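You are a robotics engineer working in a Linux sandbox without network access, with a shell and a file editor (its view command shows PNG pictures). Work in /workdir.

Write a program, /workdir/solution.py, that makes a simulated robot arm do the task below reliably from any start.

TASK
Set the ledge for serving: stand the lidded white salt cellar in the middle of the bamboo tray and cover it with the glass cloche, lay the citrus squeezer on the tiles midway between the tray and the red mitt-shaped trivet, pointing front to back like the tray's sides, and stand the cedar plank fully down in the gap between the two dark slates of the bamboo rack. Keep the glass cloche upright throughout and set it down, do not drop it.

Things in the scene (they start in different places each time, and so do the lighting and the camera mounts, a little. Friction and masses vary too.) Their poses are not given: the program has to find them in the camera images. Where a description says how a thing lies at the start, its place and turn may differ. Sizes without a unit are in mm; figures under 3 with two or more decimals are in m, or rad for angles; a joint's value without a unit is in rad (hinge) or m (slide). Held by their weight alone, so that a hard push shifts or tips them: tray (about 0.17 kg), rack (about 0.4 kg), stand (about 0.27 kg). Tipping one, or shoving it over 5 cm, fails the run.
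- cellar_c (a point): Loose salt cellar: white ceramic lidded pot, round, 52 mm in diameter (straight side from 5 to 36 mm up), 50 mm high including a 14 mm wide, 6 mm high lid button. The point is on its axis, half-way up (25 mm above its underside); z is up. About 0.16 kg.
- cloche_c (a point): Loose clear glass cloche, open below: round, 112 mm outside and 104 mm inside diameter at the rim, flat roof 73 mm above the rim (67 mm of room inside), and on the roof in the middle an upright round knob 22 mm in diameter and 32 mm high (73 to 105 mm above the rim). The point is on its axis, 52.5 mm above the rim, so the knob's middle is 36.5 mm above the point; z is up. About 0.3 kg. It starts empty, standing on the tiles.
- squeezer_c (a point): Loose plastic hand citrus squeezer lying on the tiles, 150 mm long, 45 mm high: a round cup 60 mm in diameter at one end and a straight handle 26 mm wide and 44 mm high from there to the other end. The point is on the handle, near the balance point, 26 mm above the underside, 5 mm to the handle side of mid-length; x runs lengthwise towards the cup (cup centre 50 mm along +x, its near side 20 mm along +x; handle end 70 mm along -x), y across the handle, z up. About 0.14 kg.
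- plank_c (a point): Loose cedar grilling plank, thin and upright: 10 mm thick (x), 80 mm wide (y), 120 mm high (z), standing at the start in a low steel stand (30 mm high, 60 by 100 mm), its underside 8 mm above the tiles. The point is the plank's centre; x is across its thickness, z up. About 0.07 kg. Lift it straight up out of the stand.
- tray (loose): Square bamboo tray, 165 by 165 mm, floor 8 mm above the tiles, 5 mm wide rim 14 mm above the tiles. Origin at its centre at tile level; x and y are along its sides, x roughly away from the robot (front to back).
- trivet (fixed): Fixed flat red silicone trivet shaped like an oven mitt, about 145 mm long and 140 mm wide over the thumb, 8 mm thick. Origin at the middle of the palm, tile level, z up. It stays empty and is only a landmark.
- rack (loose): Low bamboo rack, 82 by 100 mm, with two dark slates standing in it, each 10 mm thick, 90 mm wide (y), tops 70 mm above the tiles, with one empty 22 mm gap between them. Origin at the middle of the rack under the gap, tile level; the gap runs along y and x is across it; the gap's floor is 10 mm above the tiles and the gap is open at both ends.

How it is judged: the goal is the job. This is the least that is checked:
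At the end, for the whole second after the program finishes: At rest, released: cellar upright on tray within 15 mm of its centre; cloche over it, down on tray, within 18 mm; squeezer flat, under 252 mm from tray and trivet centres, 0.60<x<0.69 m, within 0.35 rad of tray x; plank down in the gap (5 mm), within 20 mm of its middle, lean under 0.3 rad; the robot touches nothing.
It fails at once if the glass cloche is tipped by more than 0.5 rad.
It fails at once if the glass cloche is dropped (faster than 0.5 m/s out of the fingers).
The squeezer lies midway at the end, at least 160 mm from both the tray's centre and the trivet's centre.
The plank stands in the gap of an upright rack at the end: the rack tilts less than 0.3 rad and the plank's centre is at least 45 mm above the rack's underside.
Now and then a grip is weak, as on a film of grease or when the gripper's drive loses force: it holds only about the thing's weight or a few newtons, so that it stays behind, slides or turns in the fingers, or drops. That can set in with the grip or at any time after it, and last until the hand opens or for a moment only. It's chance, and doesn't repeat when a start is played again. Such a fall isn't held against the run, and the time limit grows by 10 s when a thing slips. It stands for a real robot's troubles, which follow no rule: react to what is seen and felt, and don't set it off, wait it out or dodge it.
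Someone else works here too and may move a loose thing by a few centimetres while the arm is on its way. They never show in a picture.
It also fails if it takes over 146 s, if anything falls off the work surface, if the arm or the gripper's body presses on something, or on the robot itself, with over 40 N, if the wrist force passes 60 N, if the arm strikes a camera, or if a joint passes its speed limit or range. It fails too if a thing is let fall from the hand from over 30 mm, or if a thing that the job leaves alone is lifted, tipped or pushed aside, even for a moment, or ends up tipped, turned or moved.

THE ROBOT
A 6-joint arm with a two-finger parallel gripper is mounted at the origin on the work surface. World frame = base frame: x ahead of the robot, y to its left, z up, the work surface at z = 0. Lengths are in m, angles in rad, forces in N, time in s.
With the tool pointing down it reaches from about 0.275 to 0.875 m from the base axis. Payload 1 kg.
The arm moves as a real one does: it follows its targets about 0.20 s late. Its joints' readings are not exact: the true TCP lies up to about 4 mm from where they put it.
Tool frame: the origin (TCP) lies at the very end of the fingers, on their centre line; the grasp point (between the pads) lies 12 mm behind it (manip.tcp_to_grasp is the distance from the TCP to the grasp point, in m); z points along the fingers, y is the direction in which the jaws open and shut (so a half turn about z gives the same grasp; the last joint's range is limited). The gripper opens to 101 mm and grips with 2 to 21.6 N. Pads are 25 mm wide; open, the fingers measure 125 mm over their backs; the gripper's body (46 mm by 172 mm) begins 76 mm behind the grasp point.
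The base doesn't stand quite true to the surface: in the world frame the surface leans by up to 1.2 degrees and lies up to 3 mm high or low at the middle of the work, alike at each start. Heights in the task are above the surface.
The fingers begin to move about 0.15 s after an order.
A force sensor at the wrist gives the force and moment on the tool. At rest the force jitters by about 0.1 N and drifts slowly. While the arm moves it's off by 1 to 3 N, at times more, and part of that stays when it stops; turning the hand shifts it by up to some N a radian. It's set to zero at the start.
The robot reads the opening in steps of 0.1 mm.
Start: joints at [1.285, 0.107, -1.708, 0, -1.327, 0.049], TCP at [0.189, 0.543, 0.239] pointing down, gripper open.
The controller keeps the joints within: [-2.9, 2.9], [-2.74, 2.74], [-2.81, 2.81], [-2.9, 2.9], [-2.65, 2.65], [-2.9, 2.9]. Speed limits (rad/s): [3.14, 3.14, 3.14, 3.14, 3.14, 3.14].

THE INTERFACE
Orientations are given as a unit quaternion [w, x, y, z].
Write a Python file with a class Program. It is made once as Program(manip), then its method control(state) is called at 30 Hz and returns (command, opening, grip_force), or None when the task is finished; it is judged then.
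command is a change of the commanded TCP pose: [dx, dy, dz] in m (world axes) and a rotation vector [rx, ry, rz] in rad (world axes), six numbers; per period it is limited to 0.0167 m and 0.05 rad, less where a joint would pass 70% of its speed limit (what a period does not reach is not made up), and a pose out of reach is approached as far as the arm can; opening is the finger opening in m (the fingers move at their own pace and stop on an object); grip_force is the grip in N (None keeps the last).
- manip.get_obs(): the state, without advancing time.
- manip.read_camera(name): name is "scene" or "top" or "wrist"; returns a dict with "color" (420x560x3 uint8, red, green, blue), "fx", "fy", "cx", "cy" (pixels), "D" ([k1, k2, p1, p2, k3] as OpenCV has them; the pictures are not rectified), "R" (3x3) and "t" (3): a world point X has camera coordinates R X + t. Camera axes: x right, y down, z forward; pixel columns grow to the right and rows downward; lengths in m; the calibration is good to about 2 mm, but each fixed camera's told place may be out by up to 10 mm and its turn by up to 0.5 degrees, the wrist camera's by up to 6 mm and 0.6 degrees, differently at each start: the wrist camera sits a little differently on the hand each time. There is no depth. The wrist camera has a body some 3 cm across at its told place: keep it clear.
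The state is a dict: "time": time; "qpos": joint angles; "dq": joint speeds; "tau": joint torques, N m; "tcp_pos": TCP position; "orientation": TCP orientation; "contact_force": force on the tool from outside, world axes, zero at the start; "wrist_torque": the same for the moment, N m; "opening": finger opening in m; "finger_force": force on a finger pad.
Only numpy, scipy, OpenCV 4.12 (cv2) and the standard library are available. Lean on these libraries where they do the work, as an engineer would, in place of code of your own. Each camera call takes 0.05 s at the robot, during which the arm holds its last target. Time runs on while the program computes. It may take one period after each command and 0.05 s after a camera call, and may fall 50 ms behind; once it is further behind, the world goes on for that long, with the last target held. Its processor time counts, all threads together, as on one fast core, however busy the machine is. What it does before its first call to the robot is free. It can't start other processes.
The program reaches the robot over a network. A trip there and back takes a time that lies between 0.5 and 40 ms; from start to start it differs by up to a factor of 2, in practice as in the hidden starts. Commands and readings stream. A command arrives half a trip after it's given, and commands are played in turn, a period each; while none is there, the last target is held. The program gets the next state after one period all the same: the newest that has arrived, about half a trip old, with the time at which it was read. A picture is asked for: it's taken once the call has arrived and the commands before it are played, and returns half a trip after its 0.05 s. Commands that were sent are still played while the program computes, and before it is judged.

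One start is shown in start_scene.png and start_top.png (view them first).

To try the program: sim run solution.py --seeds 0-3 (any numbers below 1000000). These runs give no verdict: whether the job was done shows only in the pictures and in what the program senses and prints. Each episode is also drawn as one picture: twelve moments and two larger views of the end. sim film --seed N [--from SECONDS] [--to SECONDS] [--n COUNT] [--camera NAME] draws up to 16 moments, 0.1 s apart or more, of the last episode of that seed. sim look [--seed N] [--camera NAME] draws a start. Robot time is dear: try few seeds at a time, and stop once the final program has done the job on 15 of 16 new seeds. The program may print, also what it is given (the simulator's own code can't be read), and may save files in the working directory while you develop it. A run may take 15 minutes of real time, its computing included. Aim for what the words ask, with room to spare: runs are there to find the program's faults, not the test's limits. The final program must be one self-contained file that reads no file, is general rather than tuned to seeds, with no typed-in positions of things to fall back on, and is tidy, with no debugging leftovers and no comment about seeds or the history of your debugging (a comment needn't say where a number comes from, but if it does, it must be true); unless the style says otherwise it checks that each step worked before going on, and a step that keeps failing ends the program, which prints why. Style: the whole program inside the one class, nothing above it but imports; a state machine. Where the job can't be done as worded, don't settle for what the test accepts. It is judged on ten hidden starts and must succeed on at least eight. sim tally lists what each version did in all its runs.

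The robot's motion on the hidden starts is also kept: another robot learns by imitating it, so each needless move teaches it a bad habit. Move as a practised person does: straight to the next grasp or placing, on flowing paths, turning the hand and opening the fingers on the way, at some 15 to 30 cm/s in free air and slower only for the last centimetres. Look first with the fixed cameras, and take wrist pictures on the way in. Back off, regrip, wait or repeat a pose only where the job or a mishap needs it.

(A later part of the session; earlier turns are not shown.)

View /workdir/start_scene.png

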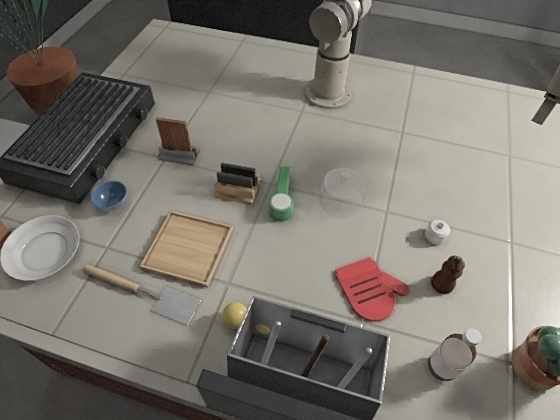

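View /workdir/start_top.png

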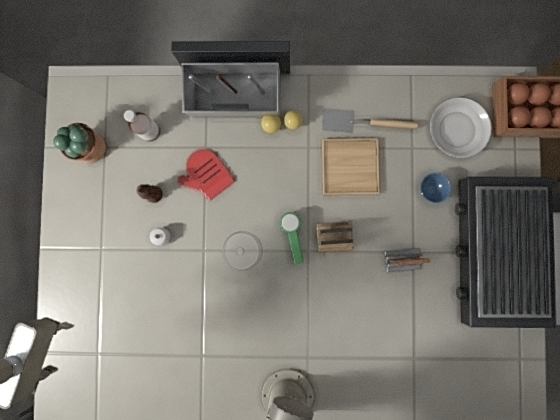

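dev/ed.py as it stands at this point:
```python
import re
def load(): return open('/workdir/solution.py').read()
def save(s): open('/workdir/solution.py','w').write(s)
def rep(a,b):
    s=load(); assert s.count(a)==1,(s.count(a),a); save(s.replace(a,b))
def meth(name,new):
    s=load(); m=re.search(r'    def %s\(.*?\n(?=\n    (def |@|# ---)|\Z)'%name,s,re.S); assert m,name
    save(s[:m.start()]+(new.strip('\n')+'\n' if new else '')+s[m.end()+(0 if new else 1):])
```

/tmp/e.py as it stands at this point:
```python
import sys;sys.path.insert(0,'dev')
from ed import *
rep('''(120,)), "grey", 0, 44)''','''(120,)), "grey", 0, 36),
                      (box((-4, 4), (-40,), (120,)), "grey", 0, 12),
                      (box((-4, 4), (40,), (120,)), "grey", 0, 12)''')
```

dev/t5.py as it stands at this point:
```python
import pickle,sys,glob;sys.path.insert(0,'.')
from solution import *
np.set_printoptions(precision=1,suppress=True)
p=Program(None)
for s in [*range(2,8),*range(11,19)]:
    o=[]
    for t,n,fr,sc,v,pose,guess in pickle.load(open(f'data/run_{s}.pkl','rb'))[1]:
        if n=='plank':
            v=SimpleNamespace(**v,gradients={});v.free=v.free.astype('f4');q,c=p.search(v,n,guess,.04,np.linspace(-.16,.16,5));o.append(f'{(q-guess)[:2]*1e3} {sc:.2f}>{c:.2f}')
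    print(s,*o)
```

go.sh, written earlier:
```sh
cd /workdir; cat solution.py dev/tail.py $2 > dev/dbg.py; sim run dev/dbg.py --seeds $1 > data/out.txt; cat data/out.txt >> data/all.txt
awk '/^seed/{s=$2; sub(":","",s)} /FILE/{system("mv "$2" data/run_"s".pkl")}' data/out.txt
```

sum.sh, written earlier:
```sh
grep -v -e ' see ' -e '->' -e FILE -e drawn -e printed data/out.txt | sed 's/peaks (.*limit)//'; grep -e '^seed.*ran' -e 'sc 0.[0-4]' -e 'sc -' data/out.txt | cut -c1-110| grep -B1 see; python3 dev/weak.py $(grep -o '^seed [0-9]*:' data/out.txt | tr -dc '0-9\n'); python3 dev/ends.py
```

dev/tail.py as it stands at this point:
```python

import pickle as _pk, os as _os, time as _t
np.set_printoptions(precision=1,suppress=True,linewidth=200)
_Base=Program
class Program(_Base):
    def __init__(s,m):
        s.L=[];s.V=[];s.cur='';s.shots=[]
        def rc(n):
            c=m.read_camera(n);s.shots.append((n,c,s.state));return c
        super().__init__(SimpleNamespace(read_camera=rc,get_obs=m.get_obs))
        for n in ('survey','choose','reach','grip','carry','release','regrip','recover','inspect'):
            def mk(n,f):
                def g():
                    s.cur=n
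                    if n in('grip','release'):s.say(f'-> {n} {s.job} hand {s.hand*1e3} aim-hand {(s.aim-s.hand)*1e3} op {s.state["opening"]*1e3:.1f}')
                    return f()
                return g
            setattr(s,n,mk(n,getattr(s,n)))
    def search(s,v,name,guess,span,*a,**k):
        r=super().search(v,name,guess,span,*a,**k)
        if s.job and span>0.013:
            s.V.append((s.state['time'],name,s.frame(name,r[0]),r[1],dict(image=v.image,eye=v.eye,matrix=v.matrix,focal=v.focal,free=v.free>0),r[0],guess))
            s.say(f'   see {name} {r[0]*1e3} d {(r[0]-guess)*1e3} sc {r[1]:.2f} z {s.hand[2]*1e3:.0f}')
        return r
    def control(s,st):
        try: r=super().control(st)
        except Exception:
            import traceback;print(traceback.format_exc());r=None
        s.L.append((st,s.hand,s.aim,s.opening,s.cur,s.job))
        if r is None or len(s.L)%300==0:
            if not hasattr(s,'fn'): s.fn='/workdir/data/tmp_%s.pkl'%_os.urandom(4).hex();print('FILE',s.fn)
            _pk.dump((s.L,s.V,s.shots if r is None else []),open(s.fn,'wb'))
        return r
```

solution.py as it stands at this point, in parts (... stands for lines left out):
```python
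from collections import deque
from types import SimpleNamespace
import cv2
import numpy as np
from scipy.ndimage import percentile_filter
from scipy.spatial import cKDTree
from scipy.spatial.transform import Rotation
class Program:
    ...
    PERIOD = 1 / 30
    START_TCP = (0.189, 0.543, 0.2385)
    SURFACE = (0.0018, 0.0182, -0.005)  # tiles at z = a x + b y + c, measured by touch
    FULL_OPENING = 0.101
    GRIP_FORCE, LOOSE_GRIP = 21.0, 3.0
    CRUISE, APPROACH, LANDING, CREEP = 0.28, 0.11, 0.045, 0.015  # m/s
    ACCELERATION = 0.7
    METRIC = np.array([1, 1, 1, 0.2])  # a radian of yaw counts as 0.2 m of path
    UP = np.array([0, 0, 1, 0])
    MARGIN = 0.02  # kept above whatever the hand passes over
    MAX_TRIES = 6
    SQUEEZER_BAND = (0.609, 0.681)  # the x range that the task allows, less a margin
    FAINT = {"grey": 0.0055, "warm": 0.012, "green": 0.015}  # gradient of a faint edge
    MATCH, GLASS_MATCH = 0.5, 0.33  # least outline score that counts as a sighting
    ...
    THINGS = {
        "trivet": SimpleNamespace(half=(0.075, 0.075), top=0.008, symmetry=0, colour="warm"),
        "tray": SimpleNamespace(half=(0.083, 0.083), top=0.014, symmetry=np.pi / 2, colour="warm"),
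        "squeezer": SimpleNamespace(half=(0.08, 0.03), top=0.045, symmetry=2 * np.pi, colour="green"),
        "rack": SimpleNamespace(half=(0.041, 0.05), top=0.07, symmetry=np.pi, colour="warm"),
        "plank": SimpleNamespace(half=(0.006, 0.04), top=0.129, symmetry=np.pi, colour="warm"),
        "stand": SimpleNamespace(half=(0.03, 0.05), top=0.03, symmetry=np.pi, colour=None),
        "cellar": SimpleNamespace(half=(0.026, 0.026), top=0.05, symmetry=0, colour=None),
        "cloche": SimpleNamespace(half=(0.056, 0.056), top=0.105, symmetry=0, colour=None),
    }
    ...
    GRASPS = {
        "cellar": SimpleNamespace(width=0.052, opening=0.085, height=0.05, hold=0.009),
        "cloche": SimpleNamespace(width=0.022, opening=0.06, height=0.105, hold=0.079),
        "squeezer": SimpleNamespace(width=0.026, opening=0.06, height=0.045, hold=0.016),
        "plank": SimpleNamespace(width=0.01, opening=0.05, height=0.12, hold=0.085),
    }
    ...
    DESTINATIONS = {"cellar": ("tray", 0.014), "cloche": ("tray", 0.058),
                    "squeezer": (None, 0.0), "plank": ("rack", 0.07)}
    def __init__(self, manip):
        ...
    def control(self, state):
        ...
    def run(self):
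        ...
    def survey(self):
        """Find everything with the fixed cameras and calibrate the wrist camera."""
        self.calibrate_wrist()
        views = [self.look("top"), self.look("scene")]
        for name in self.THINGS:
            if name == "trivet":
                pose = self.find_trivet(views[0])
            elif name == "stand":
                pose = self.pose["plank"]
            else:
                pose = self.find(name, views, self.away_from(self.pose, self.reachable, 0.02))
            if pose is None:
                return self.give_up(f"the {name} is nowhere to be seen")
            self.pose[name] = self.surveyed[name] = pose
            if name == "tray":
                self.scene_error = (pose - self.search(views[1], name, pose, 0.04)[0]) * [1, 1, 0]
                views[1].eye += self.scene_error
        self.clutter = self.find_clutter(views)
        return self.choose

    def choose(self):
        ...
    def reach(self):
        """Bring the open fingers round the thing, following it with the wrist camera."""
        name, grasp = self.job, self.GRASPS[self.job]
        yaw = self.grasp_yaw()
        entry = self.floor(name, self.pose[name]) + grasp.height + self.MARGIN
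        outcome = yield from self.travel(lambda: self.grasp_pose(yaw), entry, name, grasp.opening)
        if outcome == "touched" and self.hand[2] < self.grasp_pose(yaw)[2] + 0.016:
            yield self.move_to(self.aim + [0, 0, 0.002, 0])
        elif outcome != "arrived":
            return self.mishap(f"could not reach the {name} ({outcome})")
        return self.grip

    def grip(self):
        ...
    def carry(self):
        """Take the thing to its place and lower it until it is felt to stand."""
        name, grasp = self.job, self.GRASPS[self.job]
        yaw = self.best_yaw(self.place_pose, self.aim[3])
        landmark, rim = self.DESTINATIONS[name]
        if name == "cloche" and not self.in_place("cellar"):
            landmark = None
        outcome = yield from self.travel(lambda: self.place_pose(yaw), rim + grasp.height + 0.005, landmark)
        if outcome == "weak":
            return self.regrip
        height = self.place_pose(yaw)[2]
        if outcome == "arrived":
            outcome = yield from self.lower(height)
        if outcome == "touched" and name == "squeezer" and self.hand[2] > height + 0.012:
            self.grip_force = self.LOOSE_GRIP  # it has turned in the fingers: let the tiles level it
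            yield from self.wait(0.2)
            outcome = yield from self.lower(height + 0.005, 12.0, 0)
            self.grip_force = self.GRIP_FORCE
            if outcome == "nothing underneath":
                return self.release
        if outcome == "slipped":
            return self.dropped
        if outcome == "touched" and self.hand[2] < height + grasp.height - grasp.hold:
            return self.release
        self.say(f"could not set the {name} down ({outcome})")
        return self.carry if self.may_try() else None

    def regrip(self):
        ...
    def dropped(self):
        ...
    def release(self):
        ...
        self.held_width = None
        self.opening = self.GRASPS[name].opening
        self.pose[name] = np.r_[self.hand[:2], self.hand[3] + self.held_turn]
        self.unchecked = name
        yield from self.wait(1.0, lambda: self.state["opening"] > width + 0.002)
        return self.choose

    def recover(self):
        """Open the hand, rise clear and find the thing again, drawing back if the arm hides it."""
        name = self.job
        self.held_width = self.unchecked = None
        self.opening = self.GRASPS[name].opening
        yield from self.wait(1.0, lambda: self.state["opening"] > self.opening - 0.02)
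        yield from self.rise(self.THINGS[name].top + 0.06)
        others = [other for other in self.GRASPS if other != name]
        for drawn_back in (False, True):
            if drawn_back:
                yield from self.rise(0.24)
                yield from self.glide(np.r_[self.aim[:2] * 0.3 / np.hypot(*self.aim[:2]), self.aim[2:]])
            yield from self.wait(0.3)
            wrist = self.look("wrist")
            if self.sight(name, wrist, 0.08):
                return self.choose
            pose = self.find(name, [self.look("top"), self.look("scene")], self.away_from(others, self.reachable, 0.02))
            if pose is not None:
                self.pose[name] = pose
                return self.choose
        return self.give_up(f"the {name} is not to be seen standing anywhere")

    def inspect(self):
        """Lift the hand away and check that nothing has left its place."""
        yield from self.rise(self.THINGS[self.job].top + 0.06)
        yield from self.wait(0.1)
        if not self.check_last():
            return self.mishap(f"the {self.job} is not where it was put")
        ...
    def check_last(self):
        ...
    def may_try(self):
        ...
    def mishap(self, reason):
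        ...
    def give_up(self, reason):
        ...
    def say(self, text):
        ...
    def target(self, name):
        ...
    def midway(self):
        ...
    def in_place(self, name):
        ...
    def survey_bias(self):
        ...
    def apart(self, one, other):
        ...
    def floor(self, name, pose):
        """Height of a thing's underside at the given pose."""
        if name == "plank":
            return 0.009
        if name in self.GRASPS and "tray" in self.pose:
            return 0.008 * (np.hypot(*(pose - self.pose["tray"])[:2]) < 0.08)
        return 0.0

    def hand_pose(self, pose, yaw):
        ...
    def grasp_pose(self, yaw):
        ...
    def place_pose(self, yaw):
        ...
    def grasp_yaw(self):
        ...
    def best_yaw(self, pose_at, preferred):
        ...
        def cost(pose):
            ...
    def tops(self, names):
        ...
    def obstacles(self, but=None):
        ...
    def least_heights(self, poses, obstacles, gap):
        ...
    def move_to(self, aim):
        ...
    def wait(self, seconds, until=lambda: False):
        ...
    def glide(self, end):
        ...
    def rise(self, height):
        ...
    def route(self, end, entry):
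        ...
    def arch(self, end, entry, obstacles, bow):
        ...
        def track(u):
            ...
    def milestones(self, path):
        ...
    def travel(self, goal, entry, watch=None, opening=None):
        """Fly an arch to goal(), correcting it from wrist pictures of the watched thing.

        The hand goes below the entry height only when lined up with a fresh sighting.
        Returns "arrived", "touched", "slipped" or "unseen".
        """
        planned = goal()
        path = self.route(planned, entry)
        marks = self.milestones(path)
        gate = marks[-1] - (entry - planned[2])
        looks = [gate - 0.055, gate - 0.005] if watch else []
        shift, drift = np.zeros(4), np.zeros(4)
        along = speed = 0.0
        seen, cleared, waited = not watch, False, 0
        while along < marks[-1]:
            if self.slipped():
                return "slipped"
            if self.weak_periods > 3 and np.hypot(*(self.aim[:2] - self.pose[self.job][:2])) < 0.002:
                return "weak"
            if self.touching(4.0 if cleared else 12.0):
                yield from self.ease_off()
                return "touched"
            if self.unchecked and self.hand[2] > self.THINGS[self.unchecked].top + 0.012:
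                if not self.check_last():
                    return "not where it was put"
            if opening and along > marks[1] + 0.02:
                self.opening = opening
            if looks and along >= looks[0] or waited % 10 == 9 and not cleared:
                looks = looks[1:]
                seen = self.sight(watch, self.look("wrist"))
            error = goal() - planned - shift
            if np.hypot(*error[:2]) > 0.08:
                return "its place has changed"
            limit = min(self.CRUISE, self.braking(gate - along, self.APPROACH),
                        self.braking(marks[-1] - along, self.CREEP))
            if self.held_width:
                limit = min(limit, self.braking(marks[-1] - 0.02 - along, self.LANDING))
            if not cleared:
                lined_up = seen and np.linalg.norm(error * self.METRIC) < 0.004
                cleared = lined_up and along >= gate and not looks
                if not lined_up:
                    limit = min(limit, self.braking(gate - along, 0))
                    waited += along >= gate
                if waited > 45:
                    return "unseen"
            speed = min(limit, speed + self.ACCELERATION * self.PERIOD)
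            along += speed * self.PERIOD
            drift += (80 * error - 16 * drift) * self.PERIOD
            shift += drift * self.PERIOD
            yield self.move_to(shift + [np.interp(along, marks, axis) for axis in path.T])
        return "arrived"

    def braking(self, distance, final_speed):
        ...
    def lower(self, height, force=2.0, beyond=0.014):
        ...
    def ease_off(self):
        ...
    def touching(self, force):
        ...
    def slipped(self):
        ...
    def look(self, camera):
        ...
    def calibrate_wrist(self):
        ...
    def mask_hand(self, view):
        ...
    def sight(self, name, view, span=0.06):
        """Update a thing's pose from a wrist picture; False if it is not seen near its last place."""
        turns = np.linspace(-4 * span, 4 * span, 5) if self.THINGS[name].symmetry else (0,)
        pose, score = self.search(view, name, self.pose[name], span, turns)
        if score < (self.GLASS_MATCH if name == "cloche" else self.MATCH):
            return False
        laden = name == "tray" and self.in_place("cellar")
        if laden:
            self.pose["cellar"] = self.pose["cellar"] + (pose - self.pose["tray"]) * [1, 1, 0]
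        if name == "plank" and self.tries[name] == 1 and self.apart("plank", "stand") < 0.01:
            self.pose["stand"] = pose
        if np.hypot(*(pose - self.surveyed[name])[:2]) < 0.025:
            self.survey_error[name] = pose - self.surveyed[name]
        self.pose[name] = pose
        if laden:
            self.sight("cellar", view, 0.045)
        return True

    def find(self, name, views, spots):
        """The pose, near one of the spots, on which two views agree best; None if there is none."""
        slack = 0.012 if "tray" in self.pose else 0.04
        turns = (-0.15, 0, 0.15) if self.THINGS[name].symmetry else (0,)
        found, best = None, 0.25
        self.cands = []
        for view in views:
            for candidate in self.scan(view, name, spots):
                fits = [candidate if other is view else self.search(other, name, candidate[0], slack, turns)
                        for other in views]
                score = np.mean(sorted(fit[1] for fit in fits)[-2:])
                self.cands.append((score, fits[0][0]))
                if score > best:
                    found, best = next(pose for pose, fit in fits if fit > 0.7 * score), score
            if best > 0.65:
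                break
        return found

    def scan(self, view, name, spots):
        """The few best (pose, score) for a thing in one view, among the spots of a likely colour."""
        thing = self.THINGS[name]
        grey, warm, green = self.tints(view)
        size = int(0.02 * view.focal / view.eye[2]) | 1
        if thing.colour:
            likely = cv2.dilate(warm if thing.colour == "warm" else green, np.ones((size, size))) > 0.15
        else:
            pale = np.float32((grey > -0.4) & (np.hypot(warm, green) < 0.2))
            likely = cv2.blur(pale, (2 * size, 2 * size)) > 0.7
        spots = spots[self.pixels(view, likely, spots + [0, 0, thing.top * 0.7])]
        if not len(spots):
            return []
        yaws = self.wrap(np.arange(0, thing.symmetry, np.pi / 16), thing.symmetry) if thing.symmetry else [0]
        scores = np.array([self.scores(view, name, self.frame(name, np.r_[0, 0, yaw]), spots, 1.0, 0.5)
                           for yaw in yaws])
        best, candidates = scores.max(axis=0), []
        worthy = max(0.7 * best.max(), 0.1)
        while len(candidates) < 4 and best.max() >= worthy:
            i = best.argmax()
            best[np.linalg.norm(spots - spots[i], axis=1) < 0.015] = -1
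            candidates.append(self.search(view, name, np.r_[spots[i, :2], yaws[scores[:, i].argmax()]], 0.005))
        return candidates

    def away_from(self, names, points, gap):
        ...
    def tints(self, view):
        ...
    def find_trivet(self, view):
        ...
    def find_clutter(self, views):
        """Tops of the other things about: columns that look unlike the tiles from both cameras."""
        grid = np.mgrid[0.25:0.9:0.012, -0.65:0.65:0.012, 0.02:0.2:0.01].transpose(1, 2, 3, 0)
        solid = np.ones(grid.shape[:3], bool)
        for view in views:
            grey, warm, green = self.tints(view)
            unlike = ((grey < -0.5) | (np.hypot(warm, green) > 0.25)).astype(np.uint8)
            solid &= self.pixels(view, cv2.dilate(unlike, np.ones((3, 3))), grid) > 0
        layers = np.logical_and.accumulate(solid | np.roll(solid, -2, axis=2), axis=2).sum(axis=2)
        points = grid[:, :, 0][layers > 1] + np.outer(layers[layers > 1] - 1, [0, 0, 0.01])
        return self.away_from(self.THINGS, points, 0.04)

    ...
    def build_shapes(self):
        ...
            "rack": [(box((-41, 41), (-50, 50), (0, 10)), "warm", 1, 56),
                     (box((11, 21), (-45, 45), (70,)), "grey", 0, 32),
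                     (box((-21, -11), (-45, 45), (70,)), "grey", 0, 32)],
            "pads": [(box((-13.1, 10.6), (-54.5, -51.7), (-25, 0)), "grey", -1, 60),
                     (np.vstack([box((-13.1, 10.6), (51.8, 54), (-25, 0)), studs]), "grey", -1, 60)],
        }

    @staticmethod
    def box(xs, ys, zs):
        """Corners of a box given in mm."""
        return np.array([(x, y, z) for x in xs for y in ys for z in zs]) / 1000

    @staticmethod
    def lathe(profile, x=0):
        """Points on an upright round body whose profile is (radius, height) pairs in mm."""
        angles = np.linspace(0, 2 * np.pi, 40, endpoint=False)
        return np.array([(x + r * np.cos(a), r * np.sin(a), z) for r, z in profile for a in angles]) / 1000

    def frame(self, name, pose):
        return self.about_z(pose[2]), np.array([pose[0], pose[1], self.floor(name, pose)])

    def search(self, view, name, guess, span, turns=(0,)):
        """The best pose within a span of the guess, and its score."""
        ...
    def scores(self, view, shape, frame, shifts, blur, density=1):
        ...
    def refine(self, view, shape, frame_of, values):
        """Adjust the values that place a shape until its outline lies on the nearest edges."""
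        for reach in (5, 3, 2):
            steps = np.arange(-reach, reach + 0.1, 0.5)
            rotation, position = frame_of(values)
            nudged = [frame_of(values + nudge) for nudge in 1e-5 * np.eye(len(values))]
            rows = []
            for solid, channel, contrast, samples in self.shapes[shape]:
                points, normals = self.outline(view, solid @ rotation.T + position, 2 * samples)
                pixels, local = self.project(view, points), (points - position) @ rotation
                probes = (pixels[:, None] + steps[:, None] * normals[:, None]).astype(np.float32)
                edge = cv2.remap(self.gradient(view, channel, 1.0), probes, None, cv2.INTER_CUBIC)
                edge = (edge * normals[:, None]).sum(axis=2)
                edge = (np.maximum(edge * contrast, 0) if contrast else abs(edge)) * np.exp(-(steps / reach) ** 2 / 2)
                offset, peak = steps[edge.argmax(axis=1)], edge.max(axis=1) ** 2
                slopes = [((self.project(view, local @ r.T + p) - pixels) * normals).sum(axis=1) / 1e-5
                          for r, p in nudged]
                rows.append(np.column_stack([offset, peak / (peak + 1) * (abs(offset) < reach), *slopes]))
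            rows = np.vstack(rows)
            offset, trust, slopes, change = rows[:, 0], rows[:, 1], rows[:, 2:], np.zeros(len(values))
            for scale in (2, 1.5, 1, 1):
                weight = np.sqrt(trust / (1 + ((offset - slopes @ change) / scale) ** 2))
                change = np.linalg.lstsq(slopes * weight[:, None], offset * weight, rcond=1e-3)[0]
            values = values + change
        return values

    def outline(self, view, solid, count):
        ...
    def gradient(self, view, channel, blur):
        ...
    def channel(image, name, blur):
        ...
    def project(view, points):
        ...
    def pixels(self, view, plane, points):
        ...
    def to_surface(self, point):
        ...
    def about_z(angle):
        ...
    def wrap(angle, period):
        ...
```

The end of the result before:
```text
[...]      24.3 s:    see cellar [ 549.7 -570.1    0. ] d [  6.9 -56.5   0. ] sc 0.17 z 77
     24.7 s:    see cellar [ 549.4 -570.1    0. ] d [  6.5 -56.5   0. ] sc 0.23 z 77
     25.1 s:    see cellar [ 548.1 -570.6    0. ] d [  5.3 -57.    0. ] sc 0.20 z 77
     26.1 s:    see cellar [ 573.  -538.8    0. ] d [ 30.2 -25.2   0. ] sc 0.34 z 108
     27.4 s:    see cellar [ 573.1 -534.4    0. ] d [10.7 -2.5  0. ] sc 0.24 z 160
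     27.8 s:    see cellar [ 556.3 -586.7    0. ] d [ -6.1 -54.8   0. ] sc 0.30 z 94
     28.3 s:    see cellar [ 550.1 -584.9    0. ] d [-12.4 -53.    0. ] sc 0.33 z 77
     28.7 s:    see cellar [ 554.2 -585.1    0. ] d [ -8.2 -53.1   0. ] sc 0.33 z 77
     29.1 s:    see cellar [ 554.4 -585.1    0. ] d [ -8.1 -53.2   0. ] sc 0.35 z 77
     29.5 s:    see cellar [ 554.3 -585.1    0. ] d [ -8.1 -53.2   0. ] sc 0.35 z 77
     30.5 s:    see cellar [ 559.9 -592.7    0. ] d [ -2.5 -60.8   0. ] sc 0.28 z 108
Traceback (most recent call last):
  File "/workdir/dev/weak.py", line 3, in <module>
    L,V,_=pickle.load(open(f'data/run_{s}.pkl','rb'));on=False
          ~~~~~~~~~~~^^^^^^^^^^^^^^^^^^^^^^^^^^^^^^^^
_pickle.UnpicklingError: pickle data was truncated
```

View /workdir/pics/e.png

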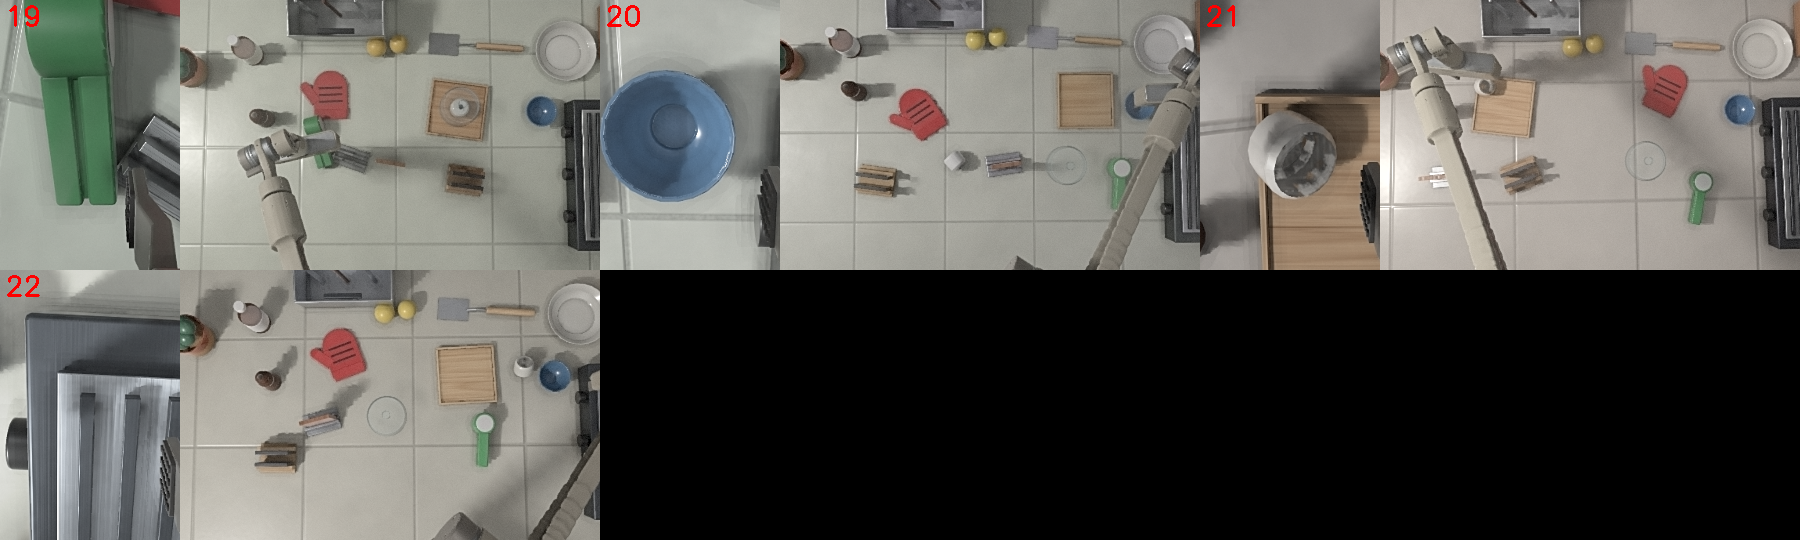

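```bash
cd /workdir; cat > /tmp/e.py <<'E'
import sys;sys.path.insert(0,'dev')
from ed import *
meth('search','''
    def search(self, view, name, guess, span, turns=(0,)):
        """The best pose within a span of the guess, and its score."""
        pixel = np.linalg.norm(view.eye - [*guess[:2], self.THINGS[name].top]) / view.focal
        step = max(0.0023, 1.4 * pixel)
        blur, n = min(round(0.6 * step / pixel), 3), int(span / step)
        shifts = np.mgrid[-n:n + 1, -n:n + 1, 0:1].reshape(3, -1).T * step
        shifts = shifts[np.linalg.norm(shifts, axis=1) <= span]
        scores = np.array([self.scores(view, name, self.frame(name, guess + [0, 0, turn]), shifts, blur,
                                       0.5 if len(turns) > 1 else 1) for turn in turns])
        free, fits = [1, 1, bool(self.THINGS[name].symmetry)], []
        while len(fits) < (3 if blur > 1 else 1) and all(score < 0.65 for _, score in fits):
            turn, shift = np.unravel_index(scores.argmax(), scores.shape)
            scores[:, np.linalg.norm(shifts - shifts[shift], axis=1) < 0.005] = -1
            pose = self.refine(view, name, lambda p: self.frame(name, p * free),
                               guess + shifts[shift] + [0, 0, turns[turn]])
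            fits.append((pose, self.scores(view, name, self.frame(name, pose), np.zeros((1, 3)), 1, 2)[0]))
        return max(fits, key=lambda fit: fit[1])
''')
E
python3 /tmp/e.py; cat > dev/t5.py <<'E'
import pickle,sys,glob,time;sys.path.insert(0,'.')
from solution import *
np.set_printoptions(precision=1,suppress=True)
p=Program(None);rng=np.random.default_rng(0);S={};F={};T=[];Q=[]
for s in [*range(2,8),*range(11,19)]:
    L,V,_=pickle.load(open(f'data/run_{s}.pkl','rb'));Q+=[(l[0]['qpos'],l[0]['tcp_pos'],l[0]['orientation']) for l in L[::10]]
    for t,n,fr,sc,v,pose,guess in V:
        if v['focal']<440 or sc<.5:continue
        if n=='tray':p.pose['tray']=pose
        v=SimpleNamespace(**v,gradients={});v.free=v.free.astype('f4')
        for k in range(3):
            v.gradients={};t0=time.time();q,c=p.search(v,n,pose+rng.uniform(-1,1,3)*[.035,.035,.2],.06,np.linspace(-.24,.24,5) if n[0]!='c' else (0,));S.setdefault(n,[]).append(c);T.append(time.time()-t0)
            if np.hypot(*(q-pose)[:2])>.003:print(s,'%.1f'%t,n,(q-pose)*1e3,'%.2f %.2f'%(sc,c))
        F.setdefault(n,[]).append(p.search(v,n,pose+[.05,.05,0],.045,np.linspace(-.24,.24,5) if n[0]!='c' else (0,))[1])
for n in S:print(n,np.percentile(S[n],[0,5,50])*100,'false',np.percentile(F[n],[50,95,100])*100)
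print(np.percentile(T,[50,95])*1e3)
from scipy.optimize import least_squares
np.set_printoptions(precision=4)
q=np.array([a[0] for a in Q]);P=np.array([a[1] for a in Q]);r=np.hypot(P[:,0],P[:,1]);a=q[:,1];b=q[:,1]-q[:,2]
print((b-q[:,4]).mean(),(b-q[:,4]).std(),q.min(0),q.max(0))
A=np.c_[np.ones(len(q)),np.exp(1j*a),np.exp(1j*b),np.exp(1j*(b-q[:,4]))];x=np.linalg.lstsq(A,P[:,2]+1j*r)[0];print(x,abs(A@x-P[:,2]-1j*r).max())
E
OPENBLAS_NUM_THREADS=1 python3 dev/t5.py
```

```text
2 5.7 tray [ -0.4  -4.3 -11.9] 0.64 0.69
2 6.0 tray [ 2.7  2.  48.6] 0.90 0.86
2 6.0 tray [-2.9  2.6 45.1] 0.90 0.86
2 6.0 tray [-1.5  2.6 56.6] 0.90 0.73
2 11.8 tray [-0.6  5.  43.9] 0.83 0.69
2 12.1 tray [-2.2  2.9 45.1] 0.79 0.67
2 23.3 plank [ 2.6  5.4 -1.3] 0.81 0.91
2 23.3 plank [ 2.5  5.3 -4.2] 0.81 0.91
2 23.3 plank [ 2.6  5.4 -1.9] 0.81 0.91
3 6.5 tray [ 5.7 -0.1 -6.8] 0.81 0.81
4 6.8 tray [-11.4   1.7 -38.4] 0.82 0.49
4 6.8 tray [-0.7 -5.  -0. ] 0.82 0.68
4 14.7 tray [-1.1  2.9 48.8] 0.91 0.76
4 15.0 tray [-2.8  2.3 51.5] 0.87 0.67
4 26.1 plank [-0.9 -3.4 -1. ] 0.72 0.73
6 5.6 tray [-23.3   1.1  -3.2] 0.72 0.65
6 5.6 tray [-5.4  0.2  0.2] 0.72 0.73
6 5.6 tray [-23.4   1.   -3.4] 0.72 0.65
11 10.8 cellar [  3.4  -0.5 125.1] 0.74 0.78
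11 10.8 cellar [  3.6  -0.5 160.2] 0.74 0.77
11 21.7 plank [  1.5 -15.2  -1.4] 0.64 0.78
11 21.7 plank [ 23.6  11.9 -45.6] 0.64 0.60
11 21.7 plank [  1.5 -15.2  -2.4] 0.64 0.80
11 22.4 plank [-1.4 12.2  0.9] 0.65 0.66
12 31.1 plank [33.6 13.9 20.2] 0.66 0.72
12 31.1 plank [ 1.3  3.2 16.8] 0.66 0.63
12 31.1 plank [1.  3.3 2.5] 0.66 0.70
13 32.6 plank [-32.1  -2.9  60. ] 0.62 0.69
13 32.6 plank [-32.1  -3.4 -38.1] 0.62 0.74
13 32.6 plank [-30.   -4.1 -10. ] 0.62 0.75
14 29.4 plank [-27.7 -23.7 -52.5] 0.70 0.64
15 22.1 squeezer [  1.9 -21.1 433.8] 0.75 0.55
17 8.9 tray [-0.3 -6.9  1.9] 0.75 0.71
17 33.4 plank [-1.8 -5.5 -1.7] 0.74 0.81
17 33.4 plank [30.4  3.5 -4.4] 0.74 0.64
18 31.3 plank [-23.3 -25.7   0.6] 0.74 0.77
18 31.3 plank [-22.3 -25.5  58. ] 0.74 0.67
cellar [50.2 70.4 83.4] false [24.1 34.8 39.7]
tray [49.1 66.8 91.8] false [31.5 46.9 58.5]
cloche [49.9 55.1 69.6] false [15.2 23.  25.8]
squeezer [55.3 66.  79.4] false [20.  25.  34.9]
plank [59.6 66.  78.9] false [37.9 59.4 63.8]
rack [66.1 72.4 85.7] false [38.8 54.5 55.6]
[43.9 74.3]
3.15009355412047 0.011300210098295092 [-0.7798 -0.6684 -2.4643 -0.0042 -1.4371 -2.5094] [ 1.285   0.6548 -1.3598  0.0429 -0.8475  2.6378]
[0.2634+0.0021j 0.4089+0.0003j 0.5471+0.0005j 0.2996+0.0021j] 0.0011306710071721565
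```

```bash
cd /workdir; cat > /tmp/e.py <<'E'
import sys;sys.path.insert(0,'dev')
from ed import *
rep('for reach in (5, 3, 2):','for reach in (6, 4, 3, 2):')
rep('''        turns = np.linspace(-4 * span, 4 * span, 5) if self.THINGS[name].symmetry else (0,)
''','''        thing = self.THINGS[name]
        if name == "plank" and self.apart("plank", "rack") < 0.04:
            span = 0.02  # the rack's side rails look much like it
        turns = np.arange(-2, 3) * 0.006 / np.hypot(*thing.half) if thing.symmetry else (0,)
''')
rep('''    def find(self, name, views, spots):
        """The pose, near one of the spots, on which two views agree best; None if there is none."""''','''    def find(self, name, views, spots, least_score):
        """The pose, near one of the spots, on which the views agree best; None if there is none."""''')
rep('''None, 0.25
        self.cands = []
''','''None, least_score
''')
rep('''np.mean(sorted(fit[1] for fit in fits)[-2:])
                self.cands.append((score, fits[0][0]))
''','''np.mean([fit for _, fit in fits])
''')
rep('self.away_from(self.pose, self.reachable, 0.02))','self.away_from(self.tops(self.pose), self.reachable, 0.02), 0.25)')
rep('self.away_from(self.THINGS, points','self.away_from(self.tops(self.THINGS), points')
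meth('away_from','''
    @staticmethod
    def away_from(others, points, gap):
        """Those of the points that, seen from above, are more than a gap from all the others."""
        return points[cKDTree(others[:, :2]).query(points[:, :2], distance_upper_bound=gap)[0] > gap]
''')
rep('(self.GLASS_MATCH if name == "cloche" else self.MATCH):','self.least_score(name):')
rep('''    def find(self''','''    def least_score(self, name):
        return self.GLASS_MATCH if name == "cloche" else self.MATCH

    def find(self''')
meth('recover','''
    def recover(self):
        """Open the hand, rise clear and find the thing again, drawing back if the arm may hide it."""
        name = self.job
        self.held_width = self.unchecked = None
        self.opening = self.GRASPS[name].opening
        yield from self.wait(1.0, lambda: self.state["opening"] > self.opening - 0.02)
        yield from self.rise(self.THINGS[name].top + 0.06)
        yield from self.wait(0.3)
        if self.sight(name, self.look("wrist"), 0.08):
            return self.choose
        spots = self.away_from(self.obstacles(name, "tray", "trivet", "rack", "stand"), self.reachable, 0.02)
        for draw_back in (False, True):
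            if draw_back:
                yield from self.rise(0.24)
                yield from self.glide(np.r_[self.aim[:2] * 0.3 / np.hypot(*self.aim[:2]), self.aim[2:]])
                yield from self.wait(0.3)
            pose = self.find(name, [self.look("top"), self.look("scene")], spots, self.least_score(name))
            if pose is not None:
                self.pose[name] = pose
                return self.choose
        return self.give_up(f"the {name} is not seen standing anywhere; it may have fallen over")
''')
meth('obstacles','''
    def obstacles(self, *but):
        return np.vstack([self.clutter, self.tops(name for name in self.THINGS if name not in but)])
''')
rep('''        elif outcome != "arrived":
''','''        elif outcome == "misplaced":
            return self.mishap(f"the {self.job} is not where it was put")
        elif outcome != "arrived":
''')
rep('return "not where it was put"','return "misplaced"')
rep('return "its place has changed"','return "goal moved"')
rep('''        Returns "arrived", "touched", "slipped" or "unseen".
''','''        Returns "arrived", or what cut the flight short.
''')
rep('''        return self.carry if self.may_try() else None
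''','''        if outcome == "unseen":
            pose, score = self.search(self.look("scene"), landmark, self.pose[landmark], 0.1, np.linspace(-0.4, 0.4, 9))
            if score > self.MATCH:
                self.pose[landmark] = pose
        return self.carry if self.may_try() else None
''')
rep('''            return 0.008 * (np.hypot(*(pose - self.pose["tray"])[:2]) < 0.08)''','''            return 0.008 * any(np.hypot(*(pose - self.pose[mat])[:2]) < 0.08 for mat in ("tray", "trivet"))''')
E
python3 /tmp/e.py; sed -i "s/^p=Program(None);/p=Program(None);p.pose['trivet']=np.zeros(3);/; s/\*\[.035,.035,.2\],.06,np.linspace(-.24,.24,5)/*[.035,.035,.012\/np.hypot(*p.THINGS[n].half)],.06,np.arange(-2,3)*.006\/np.hypot(*p.THINGS[n].half)/" dev/t5.py;  OPENBLAS_NUM_THREADS=1 python3 dev/t5.py | head -40
sed -i 's/s.V,s.shots if r is None else \[\]/s.V[:45],s.shots[:3]+s.shots[-2:]/' dev/tail.py; sed -i 's/| grep -B1 see;/| grep -v cloche | grep -B1 see | head -20;/' dev/sum.sh
cat > dev/fake.py <<'E'

_B2=Program
class Program(_B2):
    """Dev only: first lift of each thing reads a low finger force; at the second the fingers ease open 1 cm up."""
    def control(s,st):
        if not hasattr(s,'k'): s.k=0;s.done=set()
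        if s.cur=='carry' and s.tries[s.job]==1 and s.aim[2]>s.grasp_pose(0.)[2]+.006: st=dict(st,finger_force=4.)
        r=super().control(st)
        if r is not None and s.cur=='carry' and s.tries[s.job]==2 and s.job not in s.done and s.aim[2]>s.grasp_pose(0.)[2]+.01: s.done.add(s.job);s.k=12;s.w=s.held_width
        if s.k and r is not None: s.k-=1;r=(r[0],s.w+.003,r[2]);s.weak_periods=0
        return r
E
cat > dev/turn.py <<'E'

_B2=Program
class Program(_B2):
    """Dev only: squeezer gripped off balance and loosely for a moment; beliefs about the rest are put 35 mm off."""
    def grasp_pose(s,yaw):
        p=super().grasp_pose(yaw)
        if s.job=='squeezer' and s.tries[s.job]==1: p[:2]-=.022*np.array([np.cos(p[3]),np.sin(p[3])])
        return p
    def control(s,st):
        r=super().control(st)
        if not hasattr(s,'k'):
            s.k=0
            for n in ('tray','rack','plank','cloche','squeezer'):
                a=np.random.default_rng().uniform(0,6.3);s.pose[n]=s.pose[n]+[.035*np.cos(a),.035*np.sin(a),.08]
            s.pose['stand']=s.pose['plank']
        if r is not None and s.cur=='carry' and s.job=='squeezer' and s.hand[2]>.085 and s.k<10: s.k+=1;r=(r[0],r[1],2.)
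        return r
E
sh dev/go.sh 23 dev/fake.py; sh dev/sum.sh; sh dev/go.sh 28 dev/turn.py; cat data/out.txt
```

```text
2 5.7 tray [-0.5 -4.3 -9.5] 0.64 0.69
2 6.0 tray [-2.9  2.5 43.6] 0.90 0.86
2 6.0 tray [ 2.9  2.  48.3] 0.90 0.87
2 23.3 plank [ 2.5  5.3 -1.3] 0.81 0.91
2 23.3 plank [ 2.5  5.3 -1.3] 0.81 0.92
2 23.3 plank [ 2.6  5.4 -1.3] 0.81 0.91
3 6.5 tray [ 5.8  0.1 -2.5] 0.81 0.81
4 6.8 tray [-0.6 -5.   0.2] 0.82 0.68
4 6.8 tray [-0.7 -5.  -0.2] 0.82 0.68
4 26.1 plank [-0.8 -3.4  2.4] 0.72 0.74
5 6.8 tray [-3.8  0.9 27.7] 0.72 0.66
5 26.5 plank [  5.3 -19.6  20.9] 0.89 0.68
6 5.6 tray [-10.6   0.4  -0.5] 0.72 0.71
6 5.6 tray [-5.2  0.3 -0.3] 0.72 0.73
11 10.8 cellar [  3.2  -0.4 189.4] 0.74 0.77
11 10.8 cellar [  3.5  -0.5 204.2] 0.74 0.77
11 10.8 cellar [  3.5  -0.5 261.5] 0.74 0.78
11 21.7 plank [  1.5 -15.2  -1.9] 0.64 0.79
11 21.7 plank [ 24.4  -0.7 -60.8] 0.64 0.57
11 21.7 plank [  1.5 -15.2  -2.1] 0.64 0.79
11 22.4 plank [ 0.8 -9.  -1. ] 0.65 0.65
12 31.1 plank [0.9 3.3 1.9] 0.66 0.71
12 31.1 plank [0.9 3.3 2.2] 0.66 0.71
12 31.1 plank [0.9 3.3 2.2] 0.66 0.71
13 6.9 tray [ 5.4 -0.4  4.9] 0.87 0.69
13 32.6 plank [-31.5  -2.8  53.6] 0.62 0.68
13 32.6 plank [-31.   -3.   39.9] 0.62 0.65
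13 32.6 plank [-29.9  -4.1 -11.4] 0.62 0.75
14 29.4 plank [-27.8 -23.7 -50.9] 0.70 0.68
17 8.9 tray [-0.2 -6.8 -1.1] 0.75 0.72
17 33.4 plank [-1.8 -5.6 -2.2] 0.74 0.81
17 33.4 plank [-1.8 -5.6 -2.1] 0.74 0.81
17 33.4 plank [29.9  3.9 58.8] 0.74 0.60
18 31.3 plank [-23.2 -25.7  -7.6] 0.74 0.82
18 31.3 plank [-23.8 -28.2  84.2] 0.74 0.49
cellar [51.  71.  83.6] false [23.7 36.6 39.7]
tray [62.8 71.9 92. ] false [33.7 51.3 57.5]
cloche [50.6 54.5 69.4] false [15.4 23.6 25.3]
squeezer [65.8 68.2 80.6] false [20.3 25.2 35. ]
plank [48.9 65.3 79. ] false [37.8 58.5 62.3]
seed 23: ran (53.19 s, 0.96 s of it while the program computed)
  : {'wrist_N': 6.86, 'joint_speed': 0.4}; upsets: ['cellar was moved 27 mm at 1.9 s']
      4.4 s: the grip on the cellar is weak
      6.3 s: the cellar slipped from the fingers
     16.2 s: the grip on the cloche is weak
     18.2 s: the cloche slipped from the fingers
     29.3 s: the grip on the squeezer is weak
     31.3 s: the squeezer slipped from the fingers
     41.8 s: the grip on the plank is weak
     43.8 s: the plank slipped from the fingers
     51.1 s: the plank is not where it was put
     51.7 s: the ledge is set
1 run
seed 23: ran (53.19 s, 0.96 s of it while the program computed)
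     32.1 s:    see squeezer [ 360.1 -315.2  174.4] d [ -41.8  -30.5 -135.7] sc 0.41 z 112
     51.1 s:    see plank [ 511.5   54.  -307.1] d [ 3.7 10.   7.8] sc 0.42 z 181
23 cellar weak carry 4.27 [491. 348.  10. 629.] 4.0
23 cellar end regrip 4.37 [489. 347.  10. 629.] 4.0
23 cellar weak carry 5.67 [491. 348.   9. 629.] 10.5
23 cellar end recover 6.30 [525. 316.  97. 632.] 0.0
23 cloche weak carry 16.09 [ 423. -159.   80. -127.] 4.0
23 cloche end regrip 16.19 [ 421. -158.   80. -127.] 4.0
23 cloche weak carry 17.66 [ 418. -157.   83. -128.] 8.6
23 cloche end recover 18.16 [ 443. -137.  182. -129.] 0.0
23 squeezer weak carry 29.22 [ 367. -326.   17.  379.] 4.0
23 squeezer end regrip 29.32 [ 365. -325.   17.  379.] 4.0
23 squeezer weak carry 30.78 [ 364. -323.   21.  379.] 1.0
23 squeezer end recover 31.28 [ 402. -285.   99.  311.] 0.0
23 plank weak carry 41.71 [  427.   199.    95. -1457.] 4.0
23 plank end regrip 41.81 [  425.   198.    95. -1458.] 4.0
23 plank weak carry 43.27 [  424.   198.    99. -1457.] 0.1
23 plank end recover 43.77 [  441.   174.   195. -1525.] 0.0
seed 28: ran (40.68 s, 0.6 s of it while the program computed)
  peaks (forces smoothed over 0.04 s; joint_speed as a share of its limit): {'wrist_N': 5.76, 'joint_speed': 0.45}
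  printed:
      4.3 s:    see cellar [ 422.1 -396.1    0. ] d [-1.1 -6.7  0. ] sc 0.70 z 123
      4.7 s:    see cellar [ 422.4 -396.2    0. ] d [ 0.3 -0.2  0. ] sc 0.76 z 98
      5.4 s: -> grip cellar hand [ 422.3 -395.9   21.4 1614. ] aim-hand [  0.1  -0.3 -12.4  -1. ] op 85.0
      9.3 s:    see tray [ 675.1  233.6 -148.5] d [ 20.5 -37.4 -91.5] sc 0.94 z 141
      9.7 s:    see tray [ 674.5  233.2 -148.7] d [-0.6 -0.5 -0.2] sc 0.94 z 91
     10.9 s: -> release cellar hand [ 675.4  233.7   17.9 1614.2] aim-hand [-0.9 -0.5 -0.1 -1.1] op 51.5
    FILE /workdir/data/tmp_bd04047c.pkl
     11.6 s:    see cellar [675.9 233.9   0.3] d [0.5 0.2 0. ] sc 0.82 z 63
     13.2 s:    see cloche [410.5 412.1  80. ] d [-11.2  17.2   0. ] sc 0.73 z 163
     13.6 s:    see cloche [410.  411.2  80. ] d [-0.5 -0.9  0. ] sc 0.77 z 155
     14.2 s: -> grip cloche hand [ 410.3  410.9   91.4 -148.2] aim-hand [ -0.3   0.3 -12.4  -0.5] op 60.0
     16.3 s:    see tray [ 674.9  229.7 -147.2] d [ 0.4 -3.5  1.5] sc 0.91 z 201
     16.3 s:    see cellar [677.1 232.    0.3] d [0.8 1.7 0. ] sc 0.92 z 201
     16.7 s:    see tray [ 676.2  229.9 -149.7] d [ 1.3  0.2 -2.5] sc 0.91 z 192
     16.7 s:    see cellar [677.1 232.5   0.3] d [-1.3  0.2  0. ] sc 0.85 z 192
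     18.2 s: -> release cloche hand [ 678.   231.3   87.7 -148. ] aim-hand [-1.3 -0.1  0.  -0.7] op 21.5
     18.9 s:    see cloche [677.5 231.1  79.9] d [-0.5 -0.2  0. ] sc 0.67 z 117
     19.5 s:    see squeezer [ 459.9  230.7 -201.2] d [-30.3 -17.7 -93.4] sc 0.74 z 127
     19.9 s:    see squeezer [ 459.2  230.7 -212.2] d [ -0.7  -0.  -11. ] sc 0.86 z 95
     20.6 s: -> grip squeezer hand [ 438.   235.4   29.  -209.7] aim-hand [ -0.3  -0.1 -13.   -2.3] op 60.0
     24.3 s: -> release squeezer hand [ 632.8  -18.6   16.9 -148.3] aim-hand [-2.3  0.  -0.1 -1.3] op 25.9
     25.0 s:    see squeezer [ 654.2  -23.2 -118. ] d [21.4 -4.7 31.4] sc 0.70 z 62
     25.0 s: the squeezer is not where it was put
     25.6 s:    see squeezer [ 655.2  -23.4 -120.4] d [ 1.  -0.1 -2.4] sc 0.73 z 104
     25.9 s:    see squeezer [ 655.2  -23.4 -119.9] d [ 0.  -0.   0.4] sc 0.73 z 104
     26.2 s:    see squeezer [ 654.7  -20.3 -178.4] d [ -0.5   3.1 -58.5] sc 0.68 z 95
     27.1 s: -> grip squeezer hand [ 654.3  -20.3   28.2 -176.1] aim-hand [  0.4  -0.  -12.2  -2.2] op 60.0
     27.8 s: the grip on the squeezer is weak
     28.5 s: -> grip squeezer hand [ 654.4  -20.3   15.7 -177.6] aim-hand [ 0.3 -0.1  0.  -0.6] op 35.9
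     30.7 s: -> release squeezer hand [ 631.2  -18.4   15.6 -148.4] aim-hand [-0.7 -0.1 -0.  -1.3] op 25.9
     31.5 s:    see squeezer [ 631.   -19.  -139.1] d [-0.2 -0.5 10.1] sc 0.79 z 61
     33.0 s:    see plank [ 466.4 -135.7  343.9] d [-26.6  14.1 -73.6] sc 0.87 z 181
     33.5 s:    see plank [ 465.5 -135.3  339.5] d [-0.9  0.3 -4.4] sc 0.87 z 176
     34.2 s: -> grip plank hand [ 465.5 -135.4  106.4 1911.6] aim-hand [  0.1   0.1 -12.4  -1.3] op 50.0
     36.0 s:    see rack [493.9  60.3 213.3] d [-13.8 -37.4 -93.9] sc 0.91 z 230
     36.5 s:    see rack [494.   59.3 213.7] d [ 0.1 -1.   0.5] sc 0.77 z 220
     38.1 s: -> release plank hand [ 495.7   59.6   96.6 1785.6] aim-hand [-1.7 -0.3  0.  -1.1] op 10.0
     39.1 s:    see plank [496.5  59.4 220. ] d [ 0.8 -0.3  6.2] sc 0.75 z 181
     39.1 s:    see tray [ 676.4  231.7 -134.6] d [ 0.1  1.8 15.1] sc 0.96 z 181
     39.1 s:    see cellar [673.9 235.5   0.3] d [-3.2  3.   0. ] sc 0.70 z 181
     39.1 s:    see cloche [675.  235.7  79.9] d [-2.5  4.6  0. ] sc 0.45 z 181
     39.1 s:    see squeezer [ 634.3  -19.8 -126.7] d [ 3.3 -0.8 12.4] sc 0.80 z 181
     39.1 s:    see tray [ 666.6  233.1 -154.5] d [-9.7  3.2 -4.8] sc 0.74 z 181
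     39.1 s:    see cellar [685.8 234.7   0.3] d [8.6 2.2 0. ] sc 0.64 z 181
     39.1 s:    see cloche [700.8 226.3  79.9] d [23.3 -4.9  0. ] sc 0.31 z 181
     39.1 s:    see squeezer [ 641.8  -16.8 -138.7] d [10.8  2.2  0.4] sc 0.74 z 181
     39.1 s: the ledge is set
seed 28 drawn, picture: /workdir/pics/film_65_28.png
1 run
```

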